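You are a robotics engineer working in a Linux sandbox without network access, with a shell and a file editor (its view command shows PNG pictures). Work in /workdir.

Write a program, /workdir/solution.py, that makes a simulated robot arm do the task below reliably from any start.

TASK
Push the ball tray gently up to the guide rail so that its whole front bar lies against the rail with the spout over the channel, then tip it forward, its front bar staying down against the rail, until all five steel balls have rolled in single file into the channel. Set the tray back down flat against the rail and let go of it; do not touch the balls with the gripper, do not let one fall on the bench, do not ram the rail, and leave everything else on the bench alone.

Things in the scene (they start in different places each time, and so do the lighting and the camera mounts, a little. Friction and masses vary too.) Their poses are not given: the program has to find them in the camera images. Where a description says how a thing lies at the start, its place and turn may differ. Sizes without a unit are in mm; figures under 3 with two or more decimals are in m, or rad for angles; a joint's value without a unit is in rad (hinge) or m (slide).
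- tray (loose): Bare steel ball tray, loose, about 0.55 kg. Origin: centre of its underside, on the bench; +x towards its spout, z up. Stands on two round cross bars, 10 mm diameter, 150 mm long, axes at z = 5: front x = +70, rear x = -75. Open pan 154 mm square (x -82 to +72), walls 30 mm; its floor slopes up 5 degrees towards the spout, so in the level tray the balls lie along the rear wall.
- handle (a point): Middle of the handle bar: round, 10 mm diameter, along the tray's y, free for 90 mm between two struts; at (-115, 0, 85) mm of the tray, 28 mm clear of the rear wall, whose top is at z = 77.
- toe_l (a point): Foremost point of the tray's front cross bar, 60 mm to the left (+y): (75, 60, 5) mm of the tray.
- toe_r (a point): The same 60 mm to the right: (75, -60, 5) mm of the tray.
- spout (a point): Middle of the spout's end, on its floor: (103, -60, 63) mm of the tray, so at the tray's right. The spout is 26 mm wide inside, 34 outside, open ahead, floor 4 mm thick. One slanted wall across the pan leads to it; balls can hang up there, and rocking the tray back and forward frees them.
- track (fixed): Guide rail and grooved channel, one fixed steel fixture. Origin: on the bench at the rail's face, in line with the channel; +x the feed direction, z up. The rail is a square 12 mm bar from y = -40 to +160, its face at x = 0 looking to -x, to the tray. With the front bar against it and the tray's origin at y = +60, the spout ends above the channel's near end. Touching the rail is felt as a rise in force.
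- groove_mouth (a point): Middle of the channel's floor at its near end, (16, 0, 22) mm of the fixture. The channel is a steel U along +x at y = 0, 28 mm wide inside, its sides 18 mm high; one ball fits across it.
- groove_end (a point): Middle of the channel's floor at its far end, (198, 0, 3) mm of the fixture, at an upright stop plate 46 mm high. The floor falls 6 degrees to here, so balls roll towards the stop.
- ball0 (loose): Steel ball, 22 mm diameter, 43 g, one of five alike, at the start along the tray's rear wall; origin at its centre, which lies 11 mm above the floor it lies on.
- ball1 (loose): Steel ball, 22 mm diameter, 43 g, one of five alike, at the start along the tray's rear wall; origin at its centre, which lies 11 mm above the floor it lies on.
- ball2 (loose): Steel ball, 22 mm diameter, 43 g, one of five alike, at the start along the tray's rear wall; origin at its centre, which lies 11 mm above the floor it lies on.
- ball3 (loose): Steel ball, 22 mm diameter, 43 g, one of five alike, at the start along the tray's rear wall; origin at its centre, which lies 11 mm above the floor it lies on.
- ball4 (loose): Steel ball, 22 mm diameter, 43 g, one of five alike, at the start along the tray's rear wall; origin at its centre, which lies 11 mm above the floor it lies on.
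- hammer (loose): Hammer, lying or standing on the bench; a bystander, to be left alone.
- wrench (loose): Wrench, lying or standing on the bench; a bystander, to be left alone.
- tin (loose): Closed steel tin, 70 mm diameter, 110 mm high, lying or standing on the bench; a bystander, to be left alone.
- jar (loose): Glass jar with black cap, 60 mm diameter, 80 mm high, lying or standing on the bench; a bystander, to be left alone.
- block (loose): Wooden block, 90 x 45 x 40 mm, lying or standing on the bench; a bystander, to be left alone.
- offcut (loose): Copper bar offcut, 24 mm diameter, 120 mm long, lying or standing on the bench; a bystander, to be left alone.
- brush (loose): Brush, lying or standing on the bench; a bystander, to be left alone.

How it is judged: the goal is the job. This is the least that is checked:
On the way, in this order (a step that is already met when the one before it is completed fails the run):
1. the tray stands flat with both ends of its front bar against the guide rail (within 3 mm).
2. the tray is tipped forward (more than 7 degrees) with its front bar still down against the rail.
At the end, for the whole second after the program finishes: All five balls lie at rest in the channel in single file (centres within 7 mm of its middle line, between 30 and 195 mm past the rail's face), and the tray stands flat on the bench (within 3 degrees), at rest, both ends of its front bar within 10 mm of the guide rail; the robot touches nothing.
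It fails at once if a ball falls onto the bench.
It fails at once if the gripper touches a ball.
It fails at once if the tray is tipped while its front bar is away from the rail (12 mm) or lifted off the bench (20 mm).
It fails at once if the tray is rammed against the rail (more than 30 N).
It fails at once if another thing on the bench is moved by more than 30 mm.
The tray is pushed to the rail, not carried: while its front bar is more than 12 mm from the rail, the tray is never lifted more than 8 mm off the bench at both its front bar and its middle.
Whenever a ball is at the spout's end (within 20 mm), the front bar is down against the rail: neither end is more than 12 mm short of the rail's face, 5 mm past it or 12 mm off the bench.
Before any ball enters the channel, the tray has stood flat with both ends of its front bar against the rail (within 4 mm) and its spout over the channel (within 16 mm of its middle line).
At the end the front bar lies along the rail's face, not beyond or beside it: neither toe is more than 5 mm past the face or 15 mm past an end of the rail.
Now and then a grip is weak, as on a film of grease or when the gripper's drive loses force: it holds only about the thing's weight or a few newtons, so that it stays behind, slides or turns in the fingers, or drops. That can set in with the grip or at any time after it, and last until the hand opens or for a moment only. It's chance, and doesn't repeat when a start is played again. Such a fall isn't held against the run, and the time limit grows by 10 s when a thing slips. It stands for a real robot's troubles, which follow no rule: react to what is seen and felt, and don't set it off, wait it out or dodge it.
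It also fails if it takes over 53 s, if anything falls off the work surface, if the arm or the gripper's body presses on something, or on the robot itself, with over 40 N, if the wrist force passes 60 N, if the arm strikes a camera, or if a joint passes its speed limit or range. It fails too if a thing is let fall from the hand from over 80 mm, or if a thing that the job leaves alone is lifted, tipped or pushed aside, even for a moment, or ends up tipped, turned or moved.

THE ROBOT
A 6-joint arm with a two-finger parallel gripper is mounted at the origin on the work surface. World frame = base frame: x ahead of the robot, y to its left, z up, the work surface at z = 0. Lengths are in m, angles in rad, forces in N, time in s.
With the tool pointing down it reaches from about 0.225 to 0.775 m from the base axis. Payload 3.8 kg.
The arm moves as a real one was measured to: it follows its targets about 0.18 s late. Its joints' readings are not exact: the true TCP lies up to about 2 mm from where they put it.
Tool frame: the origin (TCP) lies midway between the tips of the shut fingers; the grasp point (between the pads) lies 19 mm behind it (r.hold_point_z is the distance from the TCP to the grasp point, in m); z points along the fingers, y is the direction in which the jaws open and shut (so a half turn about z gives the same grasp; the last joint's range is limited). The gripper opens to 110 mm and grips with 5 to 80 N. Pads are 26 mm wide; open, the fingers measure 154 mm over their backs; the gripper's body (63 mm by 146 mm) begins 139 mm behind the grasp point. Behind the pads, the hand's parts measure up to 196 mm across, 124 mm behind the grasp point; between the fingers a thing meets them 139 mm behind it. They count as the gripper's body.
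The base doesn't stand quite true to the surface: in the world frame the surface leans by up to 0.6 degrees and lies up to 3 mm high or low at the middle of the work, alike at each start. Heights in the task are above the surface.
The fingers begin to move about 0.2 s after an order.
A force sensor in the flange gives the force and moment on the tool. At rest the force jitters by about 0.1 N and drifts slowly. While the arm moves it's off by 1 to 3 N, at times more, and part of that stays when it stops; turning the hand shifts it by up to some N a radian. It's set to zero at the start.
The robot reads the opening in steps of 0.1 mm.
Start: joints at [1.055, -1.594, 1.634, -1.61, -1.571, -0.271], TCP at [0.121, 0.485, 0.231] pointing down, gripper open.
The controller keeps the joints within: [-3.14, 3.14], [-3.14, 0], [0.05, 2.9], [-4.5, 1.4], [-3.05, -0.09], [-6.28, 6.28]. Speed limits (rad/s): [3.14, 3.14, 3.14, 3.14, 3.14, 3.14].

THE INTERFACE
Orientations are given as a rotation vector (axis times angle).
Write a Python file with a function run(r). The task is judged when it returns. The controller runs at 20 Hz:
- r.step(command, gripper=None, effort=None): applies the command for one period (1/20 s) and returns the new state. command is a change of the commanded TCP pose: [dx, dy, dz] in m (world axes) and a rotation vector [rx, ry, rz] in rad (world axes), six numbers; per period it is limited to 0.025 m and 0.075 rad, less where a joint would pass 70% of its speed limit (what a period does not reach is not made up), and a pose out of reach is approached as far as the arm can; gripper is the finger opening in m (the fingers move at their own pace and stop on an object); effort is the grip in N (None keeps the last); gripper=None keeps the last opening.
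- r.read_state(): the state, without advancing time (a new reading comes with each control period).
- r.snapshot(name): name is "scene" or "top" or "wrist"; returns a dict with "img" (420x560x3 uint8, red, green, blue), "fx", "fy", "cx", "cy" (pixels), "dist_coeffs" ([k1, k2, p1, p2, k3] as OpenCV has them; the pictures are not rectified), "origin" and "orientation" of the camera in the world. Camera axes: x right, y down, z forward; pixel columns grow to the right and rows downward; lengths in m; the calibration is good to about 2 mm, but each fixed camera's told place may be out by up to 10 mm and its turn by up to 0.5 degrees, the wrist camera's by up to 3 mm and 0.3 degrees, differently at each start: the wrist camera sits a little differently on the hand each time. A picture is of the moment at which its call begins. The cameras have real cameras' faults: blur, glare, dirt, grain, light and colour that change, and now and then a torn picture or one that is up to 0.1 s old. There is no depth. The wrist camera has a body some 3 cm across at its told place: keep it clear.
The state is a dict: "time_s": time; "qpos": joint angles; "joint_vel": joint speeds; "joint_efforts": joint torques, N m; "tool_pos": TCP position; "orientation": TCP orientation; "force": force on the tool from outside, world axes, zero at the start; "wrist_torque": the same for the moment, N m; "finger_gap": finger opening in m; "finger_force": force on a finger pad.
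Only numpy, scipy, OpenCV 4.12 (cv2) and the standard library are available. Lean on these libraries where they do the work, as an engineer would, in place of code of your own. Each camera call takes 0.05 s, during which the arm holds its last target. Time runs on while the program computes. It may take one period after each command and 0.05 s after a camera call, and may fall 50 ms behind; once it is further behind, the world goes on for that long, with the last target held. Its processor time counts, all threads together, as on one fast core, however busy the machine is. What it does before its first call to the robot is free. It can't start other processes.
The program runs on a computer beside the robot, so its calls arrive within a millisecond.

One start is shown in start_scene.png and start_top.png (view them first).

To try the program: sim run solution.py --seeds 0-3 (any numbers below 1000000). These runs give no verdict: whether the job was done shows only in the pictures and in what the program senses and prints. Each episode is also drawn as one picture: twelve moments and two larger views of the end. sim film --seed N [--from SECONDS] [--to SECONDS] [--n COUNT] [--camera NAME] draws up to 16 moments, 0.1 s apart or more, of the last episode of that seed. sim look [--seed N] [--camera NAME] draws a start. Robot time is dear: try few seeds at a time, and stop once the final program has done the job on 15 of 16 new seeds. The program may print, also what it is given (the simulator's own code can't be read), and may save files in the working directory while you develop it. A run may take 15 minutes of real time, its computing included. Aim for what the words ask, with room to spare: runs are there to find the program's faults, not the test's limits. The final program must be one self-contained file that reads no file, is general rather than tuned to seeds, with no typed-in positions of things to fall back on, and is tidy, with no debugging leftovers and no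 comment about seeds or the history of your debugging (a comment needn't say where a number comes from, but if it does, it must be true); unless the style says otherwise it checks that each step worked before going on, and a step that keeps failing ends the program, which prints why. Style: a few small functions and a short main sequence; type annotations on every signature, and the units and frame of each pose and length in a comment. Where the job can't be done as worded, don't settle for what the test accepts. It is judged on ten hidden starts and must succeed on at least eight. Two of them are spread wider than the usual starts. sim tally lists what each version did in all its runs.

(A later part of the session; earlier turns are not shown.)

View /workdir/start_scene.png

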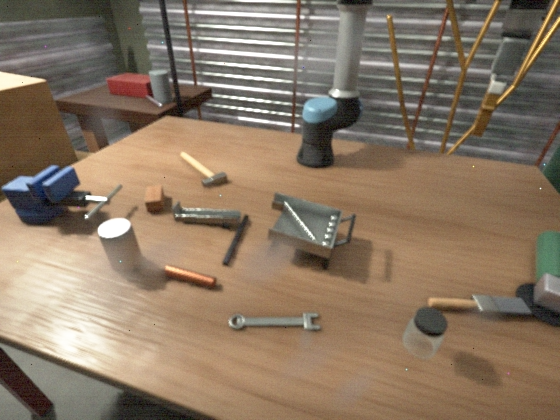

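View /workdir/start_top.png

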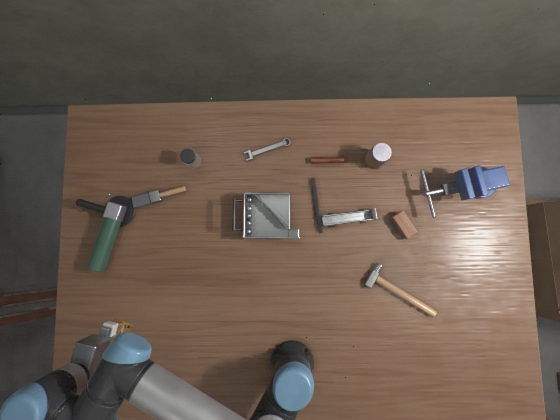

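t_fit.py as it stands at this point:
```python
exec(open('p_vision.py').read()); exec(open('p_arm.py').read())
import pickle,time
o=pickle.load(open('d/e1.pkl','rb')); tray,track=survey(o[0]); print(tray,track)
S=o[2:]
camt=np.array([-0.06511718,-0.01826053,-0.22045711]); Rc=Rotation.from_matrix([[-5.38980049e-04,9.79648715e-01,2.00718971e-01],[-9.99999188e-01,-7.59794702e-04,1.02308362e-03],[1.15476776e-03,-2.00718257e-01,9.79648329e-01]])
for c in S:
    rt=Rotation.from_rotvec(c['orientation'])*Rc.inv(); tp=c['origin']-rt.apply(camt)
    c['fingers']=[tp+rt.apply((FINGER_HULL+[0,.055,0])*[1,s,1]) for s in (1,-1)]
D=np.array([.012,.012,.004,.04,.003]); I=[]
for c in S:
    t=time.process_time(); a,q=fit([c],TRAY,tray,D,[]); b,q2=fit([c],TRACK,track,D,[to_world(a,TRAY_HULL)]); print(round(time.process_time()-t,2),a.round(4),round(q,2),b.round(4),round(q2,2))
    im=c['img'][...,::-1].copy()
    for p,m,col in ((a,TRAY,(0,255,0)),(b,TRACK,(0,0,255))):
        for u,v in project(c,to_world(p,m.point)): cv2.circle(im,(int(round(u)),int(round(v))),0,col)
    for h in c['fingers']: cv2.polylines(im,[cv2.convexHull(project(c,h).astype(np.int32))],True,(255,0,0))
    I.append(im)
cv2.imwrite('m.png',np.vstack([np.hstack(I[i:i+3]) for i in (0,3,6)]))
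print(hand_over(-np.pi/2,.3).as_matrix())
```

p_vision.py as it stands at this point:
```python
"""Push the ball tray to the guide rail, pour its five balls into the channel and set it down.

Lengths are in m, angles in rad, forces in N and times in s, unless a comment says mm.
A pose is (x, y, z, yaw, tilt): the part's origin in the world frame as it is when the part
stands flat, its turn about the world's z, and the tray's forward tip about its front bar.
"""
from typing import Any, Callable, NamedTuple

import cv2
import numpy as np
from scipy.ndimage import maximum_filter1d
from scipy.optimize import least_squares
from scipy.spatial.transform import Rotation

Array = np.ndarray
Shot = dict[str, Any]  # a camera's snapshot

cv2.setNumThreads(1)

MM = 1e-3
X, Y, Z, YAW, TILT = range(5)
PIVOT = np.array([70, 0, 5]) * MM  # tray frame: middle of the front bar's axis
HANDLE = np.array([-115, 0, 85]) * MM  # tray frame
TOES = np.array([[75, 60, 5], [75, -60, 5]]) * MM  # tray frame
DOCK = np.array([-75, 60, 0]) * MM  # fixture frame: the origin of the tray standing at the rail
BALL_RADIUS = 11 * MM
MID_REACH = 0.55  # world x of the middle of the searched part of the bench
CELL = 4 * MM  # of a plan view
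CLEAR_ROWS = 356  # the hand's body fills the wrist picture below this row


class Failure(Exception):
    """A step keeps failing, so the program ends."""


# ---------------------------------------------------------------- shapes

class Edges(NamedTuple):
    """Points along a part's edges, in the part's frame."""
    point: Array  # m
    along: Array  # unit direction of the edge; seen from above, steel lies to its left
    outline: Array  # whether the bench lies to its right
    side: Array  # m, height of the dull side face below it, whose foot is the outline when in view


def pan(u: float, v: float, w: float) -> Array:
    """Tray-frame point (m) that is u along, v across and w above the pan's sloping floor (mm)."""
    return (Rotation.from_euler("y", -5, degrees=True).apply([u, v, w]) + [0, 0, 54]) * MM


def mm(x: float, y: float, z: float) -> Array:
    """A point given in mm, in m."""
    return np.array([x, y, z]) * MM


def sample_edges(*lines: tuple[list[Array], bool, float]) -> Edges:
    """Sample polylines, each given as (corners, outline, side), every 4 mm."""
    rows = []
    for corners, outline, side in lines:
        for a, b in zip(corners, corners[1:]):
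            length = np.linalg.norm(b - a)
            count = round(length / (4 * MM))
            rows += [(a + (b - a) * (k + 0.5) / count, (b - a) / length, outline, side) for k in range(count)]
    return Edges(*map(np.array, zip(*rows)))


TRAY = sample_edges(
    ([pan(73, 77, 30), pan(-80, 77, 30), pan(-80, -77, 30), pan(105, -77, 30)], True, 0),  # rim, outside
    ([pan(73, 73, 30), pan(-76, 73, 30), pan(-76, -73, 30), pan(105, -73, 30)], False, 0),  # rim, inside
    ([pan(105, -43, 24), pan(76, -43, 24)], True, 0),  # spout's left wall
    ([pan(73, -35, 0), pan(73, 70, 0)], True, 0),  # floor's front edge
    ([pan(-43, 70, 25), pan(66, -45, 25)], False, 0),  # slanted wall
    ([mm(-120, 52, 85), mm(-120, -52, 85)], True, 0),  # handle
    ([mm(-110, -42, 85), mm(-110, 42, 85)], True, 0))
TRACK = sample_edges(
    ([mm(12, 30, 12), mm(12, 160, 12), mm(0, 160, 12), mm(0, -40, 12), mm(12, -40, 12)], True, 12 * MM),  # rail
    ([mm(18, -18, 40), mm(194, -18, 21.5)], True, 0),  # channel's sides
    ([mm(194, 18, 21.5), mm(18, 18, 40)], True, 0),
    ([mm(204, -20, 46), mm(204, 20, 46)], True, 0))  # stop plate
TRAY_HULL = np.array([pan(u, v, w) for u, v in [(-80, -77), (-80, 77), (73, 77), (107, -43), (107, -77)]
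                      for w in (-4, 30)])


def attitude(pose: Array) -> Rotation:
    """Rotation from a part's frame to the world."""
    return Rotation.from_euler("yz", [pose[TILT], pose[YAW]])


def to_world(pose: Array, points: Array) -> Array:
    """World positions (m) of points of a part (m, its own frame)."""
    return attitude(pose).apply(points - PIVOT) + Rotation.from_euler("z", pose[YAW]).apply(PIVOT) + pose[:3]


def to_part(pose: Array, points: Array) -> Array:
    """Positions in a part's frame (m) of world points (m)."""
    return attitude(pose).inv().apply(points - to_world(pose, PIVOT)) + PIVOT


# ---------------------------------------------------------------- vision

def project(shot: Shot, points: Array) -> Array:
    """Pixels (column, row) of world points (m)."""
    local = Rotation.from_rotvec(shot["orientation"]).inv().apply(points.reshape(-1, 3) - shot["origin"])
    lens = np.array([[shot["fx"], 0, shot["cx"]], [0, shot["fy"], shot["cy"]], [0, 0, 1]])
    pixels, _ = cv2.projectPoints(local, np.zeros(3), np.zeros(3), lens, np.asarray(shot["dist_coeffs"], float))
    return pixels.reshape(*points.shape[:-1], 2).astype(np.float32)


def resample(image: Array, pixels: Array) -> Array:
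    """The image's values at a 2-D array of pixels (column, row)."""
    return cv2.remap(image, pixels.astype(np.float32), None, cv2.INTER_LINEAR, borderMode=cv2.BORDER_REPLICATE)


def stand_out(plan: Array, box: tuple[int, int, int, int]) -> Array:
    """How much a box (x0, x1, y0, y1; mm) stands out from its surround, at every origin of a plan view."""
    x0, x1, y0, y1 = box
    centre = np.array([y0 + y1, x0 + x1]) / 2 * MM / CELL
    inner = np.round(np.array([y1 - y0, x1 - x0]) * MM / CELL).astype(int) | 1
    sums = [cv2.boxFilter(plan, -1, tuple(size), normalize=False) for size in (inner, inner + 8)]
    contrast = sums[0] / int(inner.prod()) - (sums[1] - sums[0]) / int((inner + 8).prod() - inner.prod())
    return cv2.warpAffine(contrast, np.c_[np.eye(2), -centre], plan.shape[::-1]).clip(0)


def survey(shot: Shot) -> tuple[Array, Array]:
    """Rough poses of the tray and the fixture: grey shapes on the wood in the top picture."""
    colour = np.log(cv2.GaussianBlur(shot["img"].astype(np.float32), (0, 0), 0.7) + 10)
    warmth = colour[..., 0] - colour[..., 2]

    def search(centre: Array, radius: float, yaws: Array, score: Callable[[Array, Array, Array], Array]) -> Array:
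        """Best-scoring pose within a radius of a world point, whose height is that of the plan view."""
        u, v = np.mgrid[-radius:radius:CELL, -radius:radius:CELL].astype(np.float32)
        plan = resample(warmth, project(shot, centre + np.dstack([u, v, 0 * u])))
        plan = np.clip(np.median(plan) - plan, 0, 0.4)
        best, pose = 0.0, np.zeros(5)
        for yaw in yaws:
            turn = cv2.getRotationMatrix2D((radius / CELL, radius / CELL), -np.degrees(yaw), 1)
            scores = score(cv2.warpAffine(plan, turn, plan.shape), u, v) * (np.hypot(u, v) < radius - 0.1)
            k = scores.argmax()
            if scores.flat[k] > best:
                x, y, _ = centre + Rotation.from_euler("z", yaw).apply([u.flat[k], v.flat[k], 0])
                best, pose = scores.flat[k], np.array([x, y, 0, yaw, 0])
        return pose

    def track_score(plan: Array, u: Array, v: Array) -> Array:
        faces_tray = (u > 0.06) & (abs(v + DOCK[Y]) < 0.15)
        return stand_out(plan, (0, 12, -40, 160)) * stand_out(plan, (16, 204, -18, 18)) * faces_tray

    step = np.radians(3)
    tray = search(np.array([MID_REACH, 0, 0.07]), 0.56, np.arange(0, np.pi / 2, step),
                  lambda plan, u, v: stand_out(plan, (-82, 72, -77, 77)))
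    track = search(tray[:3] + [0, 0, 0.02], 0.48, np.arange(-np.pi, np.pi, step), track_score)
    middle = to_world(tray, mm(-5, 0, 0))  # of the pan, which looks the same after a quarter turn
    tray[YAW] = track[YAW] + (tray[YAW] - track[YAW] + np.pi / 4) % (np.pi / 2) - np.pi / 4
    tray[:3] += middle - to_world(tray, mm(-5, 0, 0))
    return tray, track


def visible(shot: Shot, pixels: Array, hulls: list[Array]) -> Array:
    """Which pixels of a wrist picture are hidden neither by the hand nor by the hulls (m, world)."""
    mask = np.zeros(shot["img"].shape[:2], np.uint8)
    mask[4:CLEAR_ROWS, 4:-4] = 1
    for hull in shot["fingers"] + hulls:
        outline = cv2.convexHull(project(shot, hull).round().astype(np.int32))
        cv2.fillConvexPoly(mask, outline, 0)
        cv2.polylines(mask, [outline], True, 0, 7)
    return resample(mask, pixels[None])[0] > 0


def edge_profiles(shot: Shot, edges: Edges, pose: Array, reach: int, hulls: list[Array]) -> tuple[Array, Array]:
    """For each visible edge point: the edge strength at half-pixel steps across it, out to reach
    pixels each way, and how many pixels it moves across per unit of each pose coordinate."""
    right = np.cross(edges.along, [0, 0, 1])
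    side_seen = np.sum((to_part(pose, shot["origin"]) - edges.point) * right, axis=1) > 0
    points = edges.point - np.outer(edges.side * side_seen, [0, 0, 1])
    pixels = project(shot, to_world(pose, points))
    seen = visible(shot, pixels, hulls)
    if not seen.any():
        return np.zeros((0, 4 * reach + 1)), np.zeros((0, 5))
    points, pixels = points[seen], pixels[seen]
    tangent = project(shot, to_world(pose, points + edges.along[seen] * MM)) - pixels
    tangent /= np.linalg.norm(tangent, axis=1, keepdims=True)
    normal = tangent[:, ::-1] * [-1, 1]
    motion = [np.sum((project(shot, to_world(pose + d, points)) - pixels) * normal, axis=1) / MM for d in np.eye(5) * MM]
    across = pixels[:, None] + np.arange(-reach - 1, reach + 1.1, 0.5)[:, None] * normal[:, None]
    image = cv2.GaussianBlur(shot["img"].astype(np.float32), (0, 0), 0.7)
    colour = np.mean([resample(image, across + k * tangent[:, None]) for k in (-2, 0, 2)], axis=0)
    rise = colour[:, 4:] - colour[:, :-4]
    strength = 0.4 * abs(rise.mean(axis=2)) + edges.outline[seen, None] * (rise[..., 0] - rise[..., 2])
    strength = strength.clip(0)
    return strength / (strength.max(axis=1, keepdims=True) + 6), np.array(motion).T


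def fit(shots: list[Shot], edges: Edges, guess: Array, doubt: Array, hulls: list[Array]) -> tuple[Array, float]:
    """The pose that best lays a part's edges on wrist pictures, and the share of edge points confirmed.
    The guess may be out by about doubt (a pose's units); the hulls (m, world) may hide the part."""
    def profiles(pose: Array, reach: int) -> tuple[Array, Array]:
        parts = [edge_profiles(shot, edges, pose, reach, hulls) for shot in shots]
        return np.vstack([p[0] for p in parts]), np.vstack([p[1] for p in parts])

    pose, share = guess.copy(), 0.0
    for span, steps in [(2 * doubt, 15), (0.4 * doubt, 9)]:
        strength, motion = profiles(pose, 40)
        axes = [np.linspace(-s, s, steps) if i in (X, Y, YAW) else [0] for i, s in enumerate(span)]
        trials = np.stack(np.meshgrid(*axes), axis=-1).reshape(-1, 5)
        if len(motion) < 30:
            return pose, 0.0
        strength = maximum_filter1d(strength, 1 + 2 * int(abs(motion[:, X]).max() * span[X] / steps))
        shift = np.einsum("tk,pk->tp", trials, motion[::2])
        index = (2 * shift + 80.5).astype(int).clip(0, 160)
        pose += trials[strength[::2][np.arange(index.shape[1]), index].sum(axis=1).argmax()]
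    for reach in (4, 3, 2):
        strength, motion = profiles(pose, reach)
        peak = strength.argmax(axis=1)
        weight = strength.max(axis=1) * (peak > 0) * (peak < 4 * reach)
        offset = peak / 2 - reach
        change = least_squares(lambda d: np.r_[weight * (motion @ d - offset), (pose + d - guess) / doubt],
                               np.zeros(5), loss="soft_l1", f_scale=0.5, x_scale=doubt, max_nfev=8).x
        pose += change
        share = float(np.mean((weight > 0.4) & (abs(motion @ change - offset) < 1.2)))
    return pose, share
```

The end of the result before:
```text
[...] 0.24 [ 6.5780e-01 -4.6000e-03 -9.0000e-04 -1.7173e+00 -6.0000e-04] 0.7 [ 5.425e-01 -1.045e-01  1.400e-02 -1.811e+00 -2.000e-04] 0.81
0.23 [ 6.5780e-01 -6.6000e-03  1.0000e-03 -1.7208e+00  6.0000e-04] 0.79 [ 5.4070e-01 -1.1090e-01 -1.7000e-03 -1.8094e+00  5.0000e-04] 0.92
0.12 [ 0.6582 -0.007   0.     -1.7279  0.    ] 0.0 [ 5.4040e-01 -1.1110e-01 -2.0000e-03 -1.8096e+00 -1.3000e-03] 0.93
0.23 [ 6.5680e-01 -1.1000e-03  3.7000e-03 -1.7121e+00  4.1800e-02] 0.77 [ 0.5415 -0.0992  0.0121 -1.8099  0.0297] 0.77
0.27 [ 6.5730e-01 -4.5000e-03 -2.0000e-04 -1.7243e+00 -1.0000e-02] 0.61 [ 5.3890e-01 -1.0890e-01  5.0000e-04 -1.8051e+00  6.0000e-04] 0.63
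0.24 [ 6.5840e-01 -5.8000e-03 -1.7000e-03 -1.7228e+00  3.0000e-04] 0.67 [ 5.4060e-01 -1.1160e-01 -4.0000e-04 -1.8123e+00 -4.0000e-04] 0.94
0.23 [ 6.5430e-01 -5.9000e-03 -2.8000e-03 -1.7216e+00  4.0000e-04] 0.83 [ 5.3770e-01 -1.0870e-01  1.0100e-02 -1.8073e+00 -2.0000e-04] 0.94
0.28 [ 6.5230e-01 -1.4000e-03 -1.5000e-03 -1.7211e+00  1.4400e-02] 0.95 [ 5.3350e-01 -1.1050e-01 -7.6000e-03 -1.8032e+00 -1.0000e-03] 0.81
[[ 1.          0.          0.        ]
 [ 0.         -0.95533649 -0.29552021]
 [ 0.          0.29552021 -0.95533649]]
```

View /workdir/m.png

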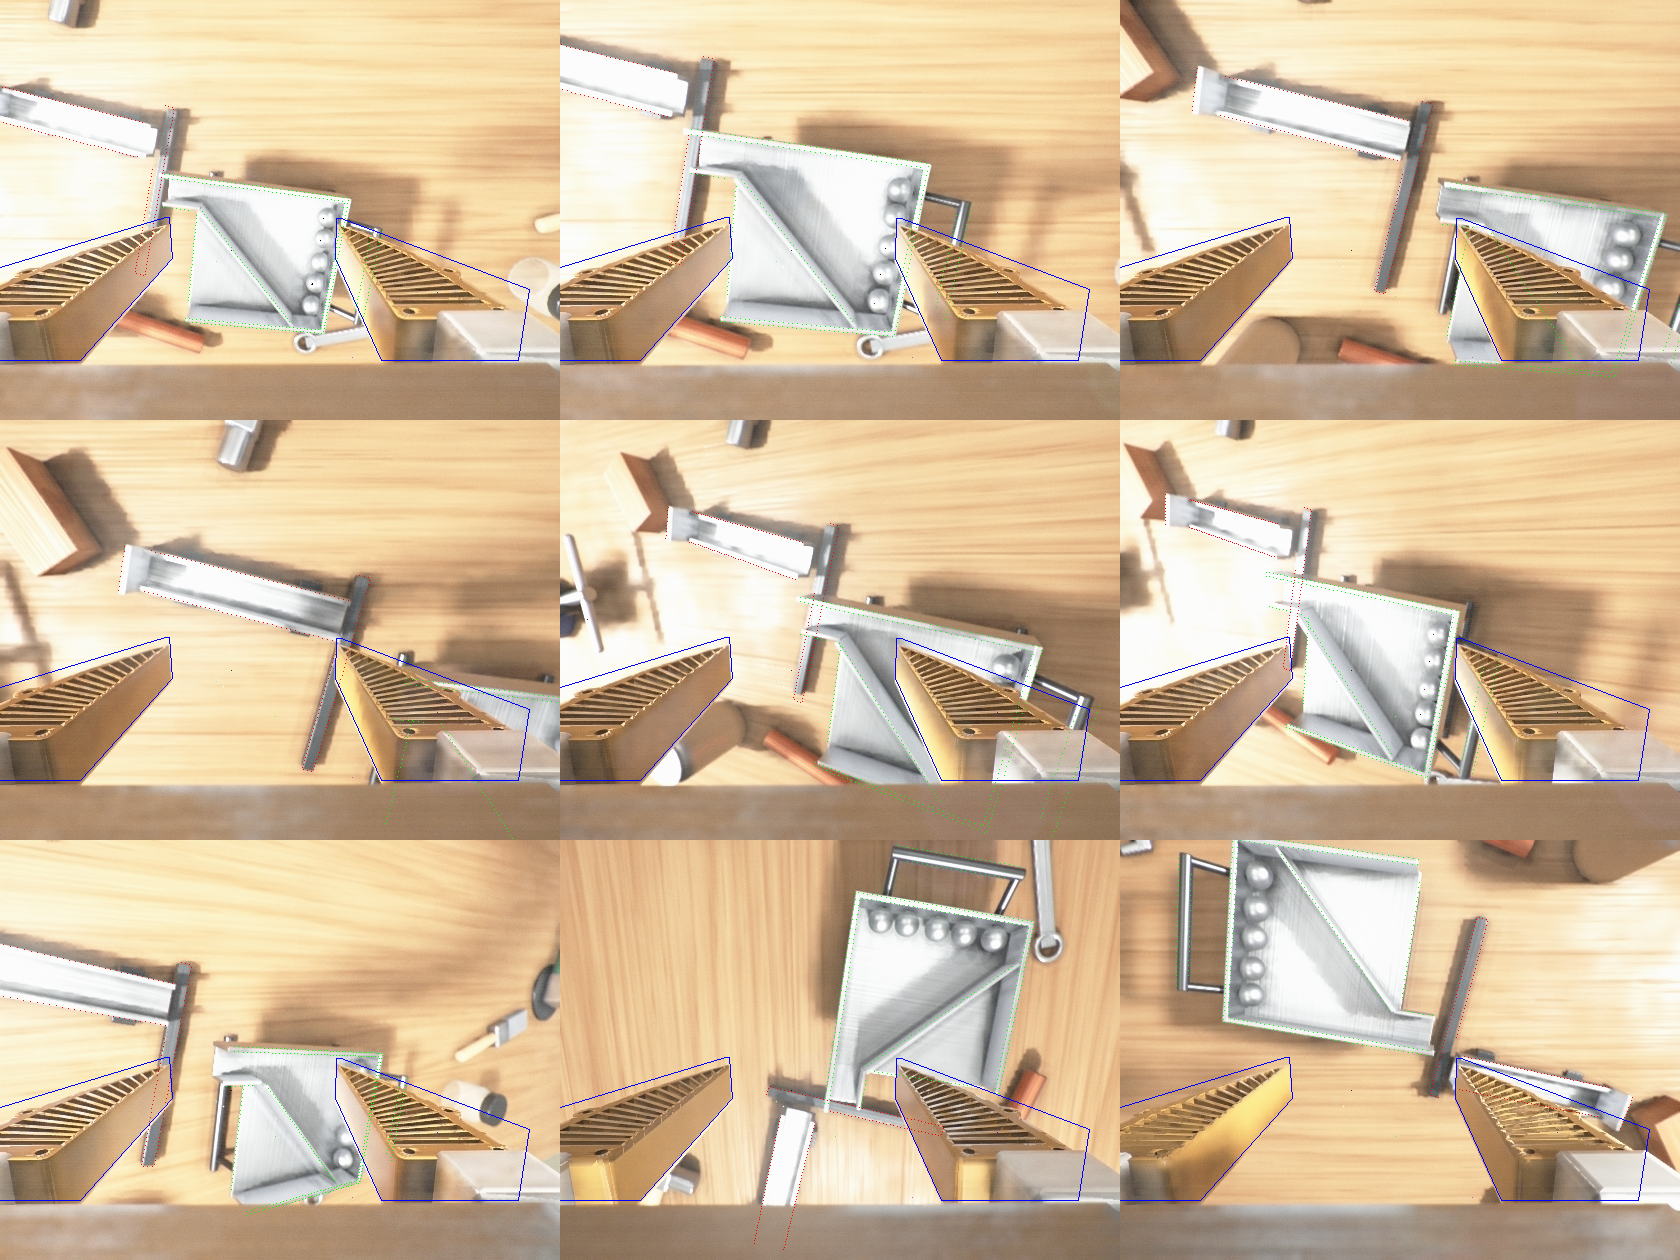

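```bash
cd /workdir; python3 - <<'E'
s=open('p_vision.py').read()
i=s.index("        change = least_squares"); j=s.index("        pose += change")
s=s[:i]+'''        change = np.zeros(5)
        for _ in range(4):  # reweighted least squares, held towards the guess
            trust = 0.5 * weight / np.hypot(1, motion @ change - offset)
            change = np.linalg.lstsq(np.vstack([trust[:, None] * motion, np.diag(1 / doubt)]),
                                     np.r_[trust * offset, (guess - pose) / doubt])[0]
'''+s[j:]
s=s.replace("from scipy.optimize import least_squares\n","")
open('p_vision.py','w').write(s)
E
python3 t_fit.py; cat p_vision.py p_arm.py x1.py > dev.py; sim run dev.py --seeds 0
```

```text
[ 0.65823469 -0.00701804  0.         -1.72787596  0.        ] [ 0.53856289 -0.1095947   0.         -1.83259571  0.        ]
0.24 [ 6.5770e-01 -5.5000e-03 -4.0000e-04 -1.7146e+00  0.0000e+00] 0.63 [ 5.405e-01 -1.094e-01  3.100e-03 -1.810e+00 -1.000e-04] 0.53
0.2 [ 6.5780e-01 -4.6000e-03 -9.0000e-04 -1.7169e+00 -2.0000e-04] 0.71 [ 0.541  -0.1089  0.0024 -1.814  -0.    ] 0.66
0.22 [ 6.5790e-01 -6.5000e-03  6.0000e-04 -1.7211e+00  2.0000e-04] 0.81 [ 5.4070e-01 -1.1080e-01 -1.5000e-03 -1.8112e+00  2.0000e-04] 0.9
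0.1 [ 0.6582 -0.007   0.     -1.7279  0.    ] 0.0 [ 5.405e-01 -1.111e-01 -1.800e-03 -1.811e+00 -2.000e-04] 0.9
0.2 [ 6.5770e-01 -4.3000e-03 -1.0000e-04 -1.7235e+00  1.0000e-04] 0.64 [ 5.3950e-01 -1.0920e-01  2.0000e-04 -1.8096e+00 -2.0000e-04] 0.51
0.24 [ 6.5730e-01 -3.8000e-03 -7.0000e-04 -1.7216e+00 -1.4000e-03] 0.6 [ 5.3910e-01 -1.0900e-01  6.0000e-04 -1.8082e+00 -1.0000e-04] 0.63
0.2 [ 6.5840e-01 -6.0000e-03 -1.6000e-03 -1.7233e+00 -1.0000e-04] 0.67 [ 5.4060e-01 -1.1160e-01 -3.0000e-04 -1.8124e+00 -1.0000e-04] 0.94
0.23 [ 0.6543 -0.0059 -0.0027 -1.7215  0.    ] 0.83 [ 0.5369 -0.1111  0.0029 -1.8097 -0.    ] 0.92
0.24 [ 6.5230e-01 -1.9000e-03 -3.0000e-04 -1.7204e+00  1.3000e-03] 0.94 [ 5.3440e-01 -1.0990e-01 -2.7000e-03 -1.8021e+00 -4.0000e-04] 0.75
[[ 1.          0.          0.        ]
 [ 0.         -0.95533649 -0.29552021]
 [ 0.          0.29552021 -0.95533649]]
seed 0: ran (27.6 s, 0.45 s of it while the program computed)
  peaks (forces smoothed over 0.04 s; joint_speed as a share of its limit): {'wrist_N': 14.21, 'joint_speed': 0.6}
  printed:
    survey 1.844746475 0.4167 [ 0.65823469 -0.00701804  0.         -1.72787596  0.        ] [ 0.53856289 -0.1095947   0.         -1.83259571  0.        ]
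    fit 0.5802063630000003 5.0 [ 6.57895249e-01 -5.03888229e-03 -2.29487504e-03 -1.72101560e+00
     -1.26102598e-03] 0.7638436482084691 [ 5.40200003e-01 -1.11916019e-01 -1.86055243e-03 -1.80786467e+00
      1.53451942e-04] 0.9709090909090909
    (array([ 6.56605604e-01, -6.17091738e-03, -1.95608952e-03, -1.72275240e+00,
           -9.67851588e-04]), 0.45934959349593496)
    gap 0.006426 40.029511808243115 [-0.73568338 -0.9969014   1.53445985]
    [ 6.56870844e-01 -3.99561316e-03 -2.27114519e-03 -1.72174177e+00
     -1.59827206e-03] 0.4097560975609756
    grip [-0.10704361  0.0010912   0.06750219]
    push 8.35
    [-2.85799900e-03  5.16053743e-04  4.27872530e-05 -3.11854848e-04
     -3.43777564e-04] 0.4784688995215311
    dock 11.3
    travel 12.75
    [-3.07362976e-03  1.75709034e-03  1.88378263e-05  1.61396136e-03
     -4.41614885e-04] 0.4449760765550239 [[-0.00033374  0.11672065  0.00460765]
     [-0.00014007 -0.0032792   0.00460768]]
    tip 14.5
    [-0.0008 -0.0051  0.     -0.0019  0.0098] 0.43478260869565216
    [-0.0007 -0.0049 -0.     -0.0015  0.0096] 0.47342995169082125
    [-0.0007 -0.0049 -0.     -0.0018  0.01  ] 0.4251207729468599
    [ 0.0005  0.0009  0.     -0.0024 -0.0053] 0.4
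    [-0.0007 -0.0049 -0.     -0.0016  0.0099] 0.4492753623188406
    down 20.75
seed 0 drawn, picture: /workdir/pics/film_3_0.png
1 run
```

View /workdir/pics/film_3_0.png

```bash
cd /workdir; cat > v1.py <<'E'
exec(open('p_vision.py').read())
import pickle
np.set_printoptions(suppress=True,linewidth=200,precision=2)
o=pickle.load(open('d/x1.pkl','rb')); L=o['log']; Q=Rotation.from_euler('z',-o['track'][3])
for l in L[(L[:,0]>6.9)&(L[:,0]<24.5)][::3]: print('%.2f'%l[0],to_part(o['track'],l[1:4])*1e3,Q.apply(l[4:7]-l[1:4])*1e3,Q.apply(l[7:10]),Q.apply(l[10:13]),round(l[13]*1e3,1),round(l[14],1))
I=[c['img'][...,::-1].copy() for c in o['shots']]
for im,c in zip(I,o['shots']): cv2.putText(im,c['tag'],(5,410),0,.8,(0,255,0),2)
I=[I[k] for k in (0,1,2,3,4,5,6,7,8,11,12,13)]
cv2.imwrite('m.png',np.vstack([np.hstack(I[i:i+3]) for i in (0,3,6,9)]))
E
python3 v1.py
```

View /workdir/m.png

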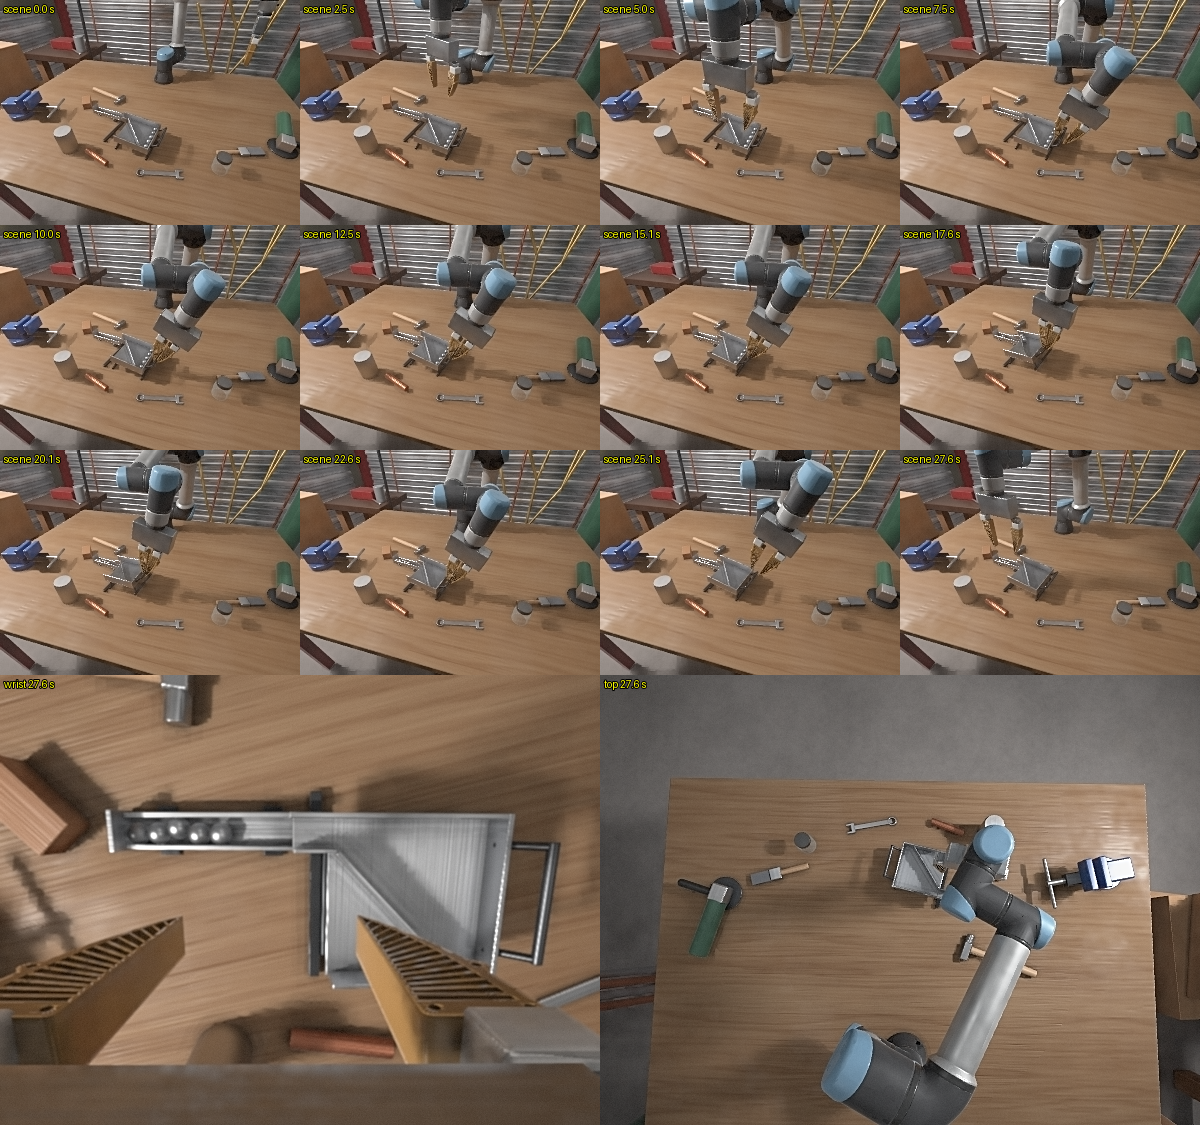

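```text
6.95 [-239.15   79.93   66.76] [-2.01 -0.21  4.97] [ 8.19 -6.92  0.37] [-0.32  0.7  -0.06] 34.0 0.0
7.10 [-239.15   79.93   66.76] [-0.41 -0.08  1.06] [ 7.37 -6.76  0.36] [-0.32  0.72 -0.05] 34.0 0.0
7.25 [-239.15   79.93   66.76] [-0.08 -0.02  0.21] [ 7.56 -6.62 -0.06] [-0.3   0.72 -0.06] 34.0 0.0
7.45 [-239.15   79.93   66.76] [-0.01  0.    0.02] [0.21 0.24 0.22] [-0.31  0.71 -0.06] 34.0 0.0
7.60 [-239.15   79.93   66.76] [ 0. -0.  0.] [ 0.25 -0.01  0.12] [-0.29  0.72 -0.06] 24.9 0.0
7.75 [-239.15   79.93   66.76] [0.17 0.06 0.14] [ 1.07 -0.55  0.92] [-0.39  0.23 -0.14] 6.4 40.0
7.90 [-239.15   79.93   66.76] [0.17 0.05 0.13] [ 0.98 -0.57  0.92] [-0.38  0.24 -0.12] 6.4 40.0
8.05 [-239.15   79.93   66.76] [0.17 0.05 0.13] [ 0.74 -0.32  0.9 ] [-0.39  0.24 -0.11] 6.4 40.0
8.20 [-239.15   79.93   66.76] [0.17 0.05 0.13] [ 1.09 -0.15  1.05] [-0.39  0.24 -0.13] 6.4 40.0
8.35 [-239.15   79.93   66.76] [0.16 0.05 0.14] [ 1.14 -0.48  1.53] [-0.39  0.23 -0.13] 6.4 40.0
8.55 [-238.69   79.74   66.76] [-0.28  0.24  0.14] [ 0.63 -0.41  0.97] [-0.33  0.36 -0.09] 6.4 40.0
8.70 [-237.38   79.18   66.76] [-1.43  0.69  0.14] [-1.95  0.81  0.98] [-0.07  1.15  0.07] 6.3 40.1
8.85 [-235.33   78.32   66.76] [-2.43  1.01  0.15] [-2.24  0.3   0.79] [-0.12  1.21  0.07] 6.3 40.1
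9.00 [-232.67   77.2    66.76] [-3.19  1.35  0.15] [-1.37  0.51  1.29] [-0.06  1.16  0.14] 6.3 40.2
9.15 [-229.5    75.86   66.76] [-3.8   1.63  0.15] [-1.91  1.06  0.96] [-0.02  1.16  0.19] 6.3 40.2
9.30 [-225.94   74.36   66.76] [-4.28  1.85  0.15] [-1.54  1.04  0.66] [-0.01  1.14  0.18] 6.3 40.2
9.45 [-222.1    72.75   66.76] [-4.64  2.    0.15] [-1.77  0.78  0.84] [0.   1.13 0.19] 6.3 40.2
9.60 [-218.1    71.07   66.76] [-4.87  2.1   0.15] [-1.41  1.4   1.49] [0.   1.13 0.18] 6.3 40.2
9.75 [-214.06   69.38   66.76] [-4.97  2.13  0.14] [-1.2   0.79  0.67] [0.02 1.12 0.18] 6.3 40.2
9.90 [-210.08   67.72   66.77] [-4.92  2.12  0.14] [-2.04  0.24  0.76] [0.02 1.12 0.18] 6.3 40.2
10.05 [-206.3    66.14   66.77] [-4.74  2.04  0.15] [-2.58  0.39  0.43] [0.01 1.13 0.18] 6.3 40.2
10.20 [-202.82   64.69   66.77] [-4.41  1.9   0.14] [-1.93  0.52  0.3 ] [0.02 1.13 0.17] 6.3 40.2
10.35 [-199.77   63.42   66.77] [-3.95  1.71  0.14] [-1.43  0.84  0.55] [0.03 1.11 0.17] 6.3 40.2
10.50 [-197.27   62.38   66.77] [-3.35  1.46  0.14] [-2.25  0.82  1.13] [0.04 1.13 0.17] 6.3 40.2
10.65 [-195.42   61.62   66.77] [-2.61  1.15  0.14] [-1.87  1.32  1.19] [0.06 1.11 0.17] 6.3 40.2
10.80 [-194.37   61.18   66.77] [-1.73  0.78  0.14] [-1.77  0.49  0.78] [0.05 1.12 0.16] 6.3 40.2
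10.95 [-194.15   61.09   66.77] [-0.77  0.38  0.14] [-2.18  0.88  0.55] [0.05 1.13 0.17] 6.3 40.2
11.10 [-194.15   61.09   66.77] [-0.34  0.2   0.14] [-1.76  0.92  0.46] [0.05 1.13 0.18] 6.3 40.2
11.25 [-194.15   61.09   66.77] [-0.25  0.16  0.14] [-1.96  0.76  0.3 ] [0.06 1.13 0.17] 6.3 40.2
11.45 [-193.65   61.09   66.77] [-0.72  0.15  0.13] [-2.32  0.39  0.33] [0.05 1.17 0.15] 6.3 40.2
11.60 [-192.9    61.09   66.77] [-1.05  0.12  0.14] [-2.39  0.08  0.78] [-0.06  1.19  0.11] 6.3 40.2
11.75 [-192.15   61.09   66.77] [-1.14  0.11  0.14] [-2.    0.63  0.94] [-0.07  1.19  0.08] 6.3 40.2
11.90 [-191.4    61.09   66.77] [-1.15  0.1   0.13] [-2.49  0.86  0.67] [-0.1   1.2   0.05] 6.3 40.2
12.05 [-190.65   61.09   66.77] [-1.16  0.09  0.12] [-2.47  0.11  0.54] [-0.11  1.2   0.03] 6.3 40.2
12.20 [-189.9    61.09   66.77] [-1.17  0.09  0.13] [-2.63  0.43  1.08] [-0.12  1.22  0.03] 6.3 40.2
12.35 [-189.15   61.09   66.77] [-1.17  0.08  0.12] [-2.93  0.04  1.01] [-0.17  1.23 -0.  ] 6.3 40.2
12.50 [-188.4    61.09   66.77] [-1.18  0.08  0.13] [-2.93  0.33  1.3 ] [-0.15  1.22 -0.  ] 6.3 40.1
12.65 [-187.65   61.09   66.77] [-1.18  0.07  0.12] [-2.94  0.19  1.26] [-0.16  1.23 -0.01] 6.3 40.1
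12.80 [-186.9    61.09   66.77] [-1.18  0.07  0.12] [-3.26  0.05  1.19] [-0.17  1.25 -0.02] 6.3 40.1
12.95 [-186.15   61.09   66.77] [-1.17  0.07  0.11] [-2.38 -0.04  1.08] [-0.17  1.23 -0.02] 6.3 40.1
13.10 [-185.4    61.09   66.77] [-1.18  0.06  0.11] [-2.89  0.22  0.79] [-0.16  1.23 -0.03] 6.3 40.1
13.25 [-184.65   61.09   66.77] [-1.17  0.06  0.11] [-2.48 -0.08  1.17] [-0.18  1.22 -0.05] 6.3 40.1
13.40 [-183.9    61.09   66.77] [-1.18  0.06  0.12] [-2.39 -0.6   1.12] [-0.2   1.23 -0.05] 6.3 40.1
13.55 [-183.15   61.09   66.77] [-1.18  0.06  0.11] [-2.79 -0.62  1.03] [-0.21  1.23 -0.04] 6.3 40.1
13.70 [-182.4    61.09   66.77] [-1.5   0.12  0.11] [-5.83  0.9   0.89] [0.09 2.21 0.09] 6.3 40.1
13.85 [-181.65   61.09   66.77] [-1.99  0.26  0.14] [-9.55  2.49  0.69] [0.59 3.34 0.27] 6.3 40.1
14.00 [-181.4    61.09   66.77] [-1.99  0.42  0.21] [-12.95   3.52   1.56] [0.94 4.17 0.4 ] 6.3 40.0
14.15 [-181.4    61.09   66.77] [-1.88  0.5   0.31] [-14.05   3.46   1.84] [1.02 4.43 0.43] 6.3 40.0
14.30 [-181.4    61.09   66.77] [-1.86  0.5   0.33] [-14.15   3.79   1.93] [1.02 4.48 0.42] 6.3 40.0
14.45 [-181.4    61.09   66.77] [-1.85  0.51  0.33] [-13.82   3.52   1.98] [1.03 4.49 0.43] 6.3 40.0
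14.65 [-181.61   61.09   66.9 ] [-1.66  0.51  0.21] [-13.74   3.65   1.76] [1.03 4.45 0.44] 6.3 40.0
14.80 [-181.69   61.09   67.57] [-1.61  0.48 -0.34] [-12.44   3.77   1.1 ] [1.05 4.17 0.45] 6.3 40.0
14.95 [-181.5    61.09   68.73] [-1.68  0.44 -0.97] [-11.13   3.65   0.33] [1.   3.81 0.43] 6.3 40.0
15.10 [-181.07   61.09   70.34] [-1.82  0.37 -1.56] [-10.57   3.33   0.6 ] [0.88 3.53 0.36] 6.3 40.0
15.25 [-180.42   61.09   72.32] [-1.97  0.33 -2.06] [-9.55  3.28  0.1 ] [0.83 3.31 0.33] 6.3 40.0
15.40 [-179.58   61.09   74.61] [-2.13  0.3  -2.48] [-8.65  2.92 -0.32] [0.76 3.18 0.29] 6.3 40.0
15.55 [-178.58   61.09   77.15] [-2.28  0.29 -2.79] [-7.68  2.94 -0.89] [0.73 3.06 0.26] 6.3 40.0
15.70 [-177.4    61.09   79.87] [-2.44  0.29 -3.02] [-8.74  2.96  0.12] [0.72 3.   0.25] 6.3 40.0
15.85 [-176.17   61.09   82.7 ] [-2.54  0.29 -3.17] [-8.33  2.42  0.01] [0.69 2.92 0.23] 6.3 40.0
16.00 [-174.84   61.09   85.59] [-2.62  0.29 -3.24] [-8.16  2.74  0.33] [0.69 2.83 0.21] 6.3 40.0
16.15 [-173.43   61.09   88.48] [-2.7   0.29 -3.25] [-7.88  2.86 -0.55] [0.67 2.75 0.19] 6.3 40.0
16.30 [-171.97   61.09   91.31] [-2.76  0.3  -3.17] [-7.32  2.94 -0.23] [0.67 2.68 0.17] 6.3 40.0
16.45 [-170.49   61.09   94.01] [-2.78  0.31 -3.03] [-7.62  2.6   0.13] [0.69 2.64 0.16] 6.3 40.0
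16.60 [-169.1    61.09   96.54] [-2.71  0.33 -2.81] [-7.74  2.49  0.85] [0.67 2.59 0.15] 6.4 40.0
16.75 [-167.77   61.09   98.85] [-2.62  0.35 -2.52] [-7.98  2.15  0.92] [0.65 2.49 0.13] 6.4 40.0
16.90 [-166.57   61.09  100.88] [-2.46  0.37 -2.18] [-7.68  3.43  1.39] [0.67 2.37 0.11] 6.4 40.0
17.05 [-165.48   61.09  102.58] [-2.29  0.39 -1.77] [-7.17  2.98  2.27] [0.65 2.26 0.1 ] 6.3 40.0
17.20 [-164.62   61.09  103.91] [-2.05  0.4  -1.3 ] [-7.06  2.64  1.75] [0.61 2.25 0.08] 6.3 40.0
17.35 [-164.     61.09  104.82] [-1.8   0.42 -0.79] [-7.16  2.6   1.76] [0.61 2.25 0.07] 6.3 40.0
17.50 [-163.65   61.09  105.25] [-1.44  0.39 -0.26] [-5.58  1.57  1.7 ] [0.44 1.93 0.05] 6.4 40.0
17.65 [-163.53   61.09  105.28] [-1.11  0.34  0.19] [-6.05  1.3   0.89] [0.34 1.97 0.04] 6.4 40.0
17.80 [-163.41   61.09  105.28] [-1.01  0.29  0.3 ] [-6.91  0.89  1.58] [0.29 1.96 0.02] 6.4 40.0
17.95 [-163.33   61.09  105.28] [-0.96  0.25  0.31] [-6.54  0.75  1.42] [0.22 1.91 0.02] 6.4 40.0
18.10 [-163.24   61.09  105.28] [-0.92  0.22  0.28] [-6.15  1.02  1.33] [0.17 1.84 0.02] 6.4 40.0
18.30 [-163.11   61.09  105.28] [-0.93  0.18  0.25] [-6.1   1.19  1.34] [ 0.09  1.83 -0.  ] 6.4 40.0
18.45 [-163.     61.09  105.28] [-0.98  0.17  0.26] [-6.14  0.42  1.5 ] [ 0.04  1.9  -0.01] 6.4 40.0
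18.60 [-162.9    61.09  105.28] [-1.04  0.17  0.28] [-6.67  0.23  2.2 ] [ 0.03  2.03 -0.01] 6.4 40.0
18.75 [-162.84   61.09  105.28] [-1.07  0.18  0.31] [-7.13  0.49  1.98] [ 0.01  2.12 -0.02] 6.4 40.0
18.95 [-162.79   61.09  105.28] [-1.08  0.19  0.33] [-7.44  0.52  2.13] [-0.01  2.2  -0.03] 6.4 40.0
19.10 [-162.75   61.09  105.28] [-1.1   0.19  0.35] [-7.61  0.7   2.4 ] [-0.01  2.26 -0.01] 6.4 40.0
19.25 [-162.72   61.09  105.28] [-1.12  0.19  0.36] [-7.84  0.48  2.58] [-0.03  2.31 -0.03] 6.4 40.0
19.40 [-162.71   61.09  105.28] [-1.12  0.2   0.37] [-7.42  0.24  2.57] [-0.05  2.33 -0.04] 6.4 40.0
19.60 [-162.69   61.09  105.28] [-1.13  0.2   0.37] [-8.01  0.55  2.78] [-0.03  2.36 -0.03] 6.4 40.0
19.75 [-162.69   61.09  105.28] [-1.13  0.2   0.38] [-7.86  0.37  2.53] [-0.04  2.37 -0.03] 6.4 40.0
19.90 [-162.69   61.09  105.28] [-1.11  0.2   0.38] [-8.06  0.1   2.6 ] [-0.05  2.36 -0.03] 6.4 40.0
20.05 [-162.69   61.09  105.28] [-1.12  0.19  0.38] [-7.92  0.22  2.52] [-0.04  2.38 -0.03] 6.4 40.0
20.25 [-162.69   61.09  105.28] [-1.13  0.19  0.37] [-8.12  0.37  2.8 ] [-0.04  2.36 -0.03] 6.4 40.0
20.40 [-162.69   61.09  105.28] [-1.12  0.19  0.38] [-7.88  0.18  2.64] [-0.04  2.36 -0.03] 6.4 40.0
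20.55 [-162.69   61.09  105.28] [-1.12  0.19  0.38] [-7.96  0.29  2.58] [-0.04  2.37 -0.03] 6.4 40.0
20.70 [-162.69   61.09  105.28] [-1.12  0.2   0.38] [-8.16  0.4   2.68] [-0.04  2.36 -0.03] 6.4 40.0
20.90 [-162.86   61.09  105.02] [-0.99  0.19  0.63] [-8.09  0.52  2.73] [-0.07  2.38 -0.03] 6.4 40.0
21.05 [-163.69   61.09  103.73] [-0.38  0.18  1.63] [-8.17 -0.2   3.46] [-0.16  2.48 -0.05] 6.4 40.0
21.20 [-165.07   61.09  101.51] [0.3  0.19 2.7 ] [-8.35 -0.19  4.21] [-0.18  2.47 -0.04] 6.4 40.0
21.35 [-166.86   61.09   98.53] [0.82 0.18 3.63] [-7.91 -0.12  4.04] [-0.18  2.49 -0.06] 6.4 40.0
21.50 [-168.9    61.09   94.95] [1.17 0.16 4.35] [-8.38 -0.21  2.97] [-0.2   2.53 -0.06] 6.4 40.0
21.65 [-171.06   61.09   90.95] [1.34 0.12 4.86] [-9.11 -0.5   3.28] [-0.21  2.58 -0.06] 6.4 40.0
21.80 [-173.25   61.09   86.69] [1.41 0.07 5.15] [-8.47 -0.27  3.18] [-0.29  2.63 -0.09] 6.4 40.0
21.95 [-175.29   61.09   82.39] [1.31 0.04 5.22] [-8.41 -0.7   2.5 ] [-0.31  2.64 -0.1 ] 6.4 40.0
22.10 [-177.14   61.09   78.24] [1.11 0.01 5.06] [-7.59 -0.54  3.  ] [-0.31  2.67 -0.11] 6.4 40.0
22.25 [-178.71   61.09   74.44] [ 0.83 -0.01  4.67] [-7.64 -1.27  2.05] [-0.32  2.73 -0.11] 6.4 40.0
22.40 [-179.99   61.09   71.21] [ 0.5  -0.04  4.03] [-8.41 -1.05  1.81] [-0.33  2.77 -0.12] 6.4 40.0
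22.55 [-180.91   61.09   68.78] [ 0.1  -0.06  3.14] [-7.43 -0.68  0.74] [-0.3   2.75 -0.13] 6.4 40.0
22.70 [-181.4    61.09   67.34] [-0.37 -0.08  2.  ] [-7.97 -0.52  1.05] [-0.3   2.78 -0.14] 6.4 40.0
22.85 [-181.5    61.09   67.05] [-0.84 -0.09  0.71] [-8.38 -0.44  1.18] [-0.3   2.82 -0.14] 6.4 40.0
23.00 [-181.5    61.09   67.05] [-1.04 -0.06  0.15] [-7.6  -0.43  1.51] [-0.27  2.84 -0.13] 6.4 40.0
23.15 [-181.5    61.09   67.05] [-1.08 -0.05  0.04] [-7.71 -0.41  1.28] [-0.28  2.84 -0.14] 6.4 40.0
23.35 [-181.5    61.09   67.05] [-1.09 -0.05  0.02] [-7.78 -0.47  1.46] [-0.31  2.84 -0.14] 6.4 40.0
23.50 [-181.5    61.09   67.05] [-0.6  -0.07  0.04] [-0.11 -0.31 -0.18] [-0.23  0.65 -0.05] 15.5 0.0
23.65 [-181.5    61.09   67.05] [-0.02 -0.01 -0.  ] [ 0.49 -0.07  0.12] [-0.22  0.71 -0.06] 33.2 0.0
23.80 [-181.5    61.09   67.05] [ 0. -0. -0.] [ 0.12 -0.07  0.29] [-0.23  0.72 -0.06] 34.0 0.0
23.95 [-181.5    61.09   67.05] [ 0.   -0.01 -0.  ] [0.04 0.1  0.06] [-0.22  0.71 -0.05] 34.0 0.0
24.10 [-181.8    61.07   67.79] [ 0.3   0.03 -0.74] [ 0.25 -0.09  0.08] [-0.21  0.72 -0.06] 34.0 0.0
24.25 [-185.68   60.73   77.44] [ 3.58  0.21 -8.87] [-0.4   0.41 -0.17] [-0.21  0.74 -0.06] 34.0 0.0
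24.40 [-192.52   60.13   94.42] [  7.02   0.53 -17.49] [ 0.09 -0.54 -0.93] [-0.22  0.72 -0.06] 34.0 0.0
```

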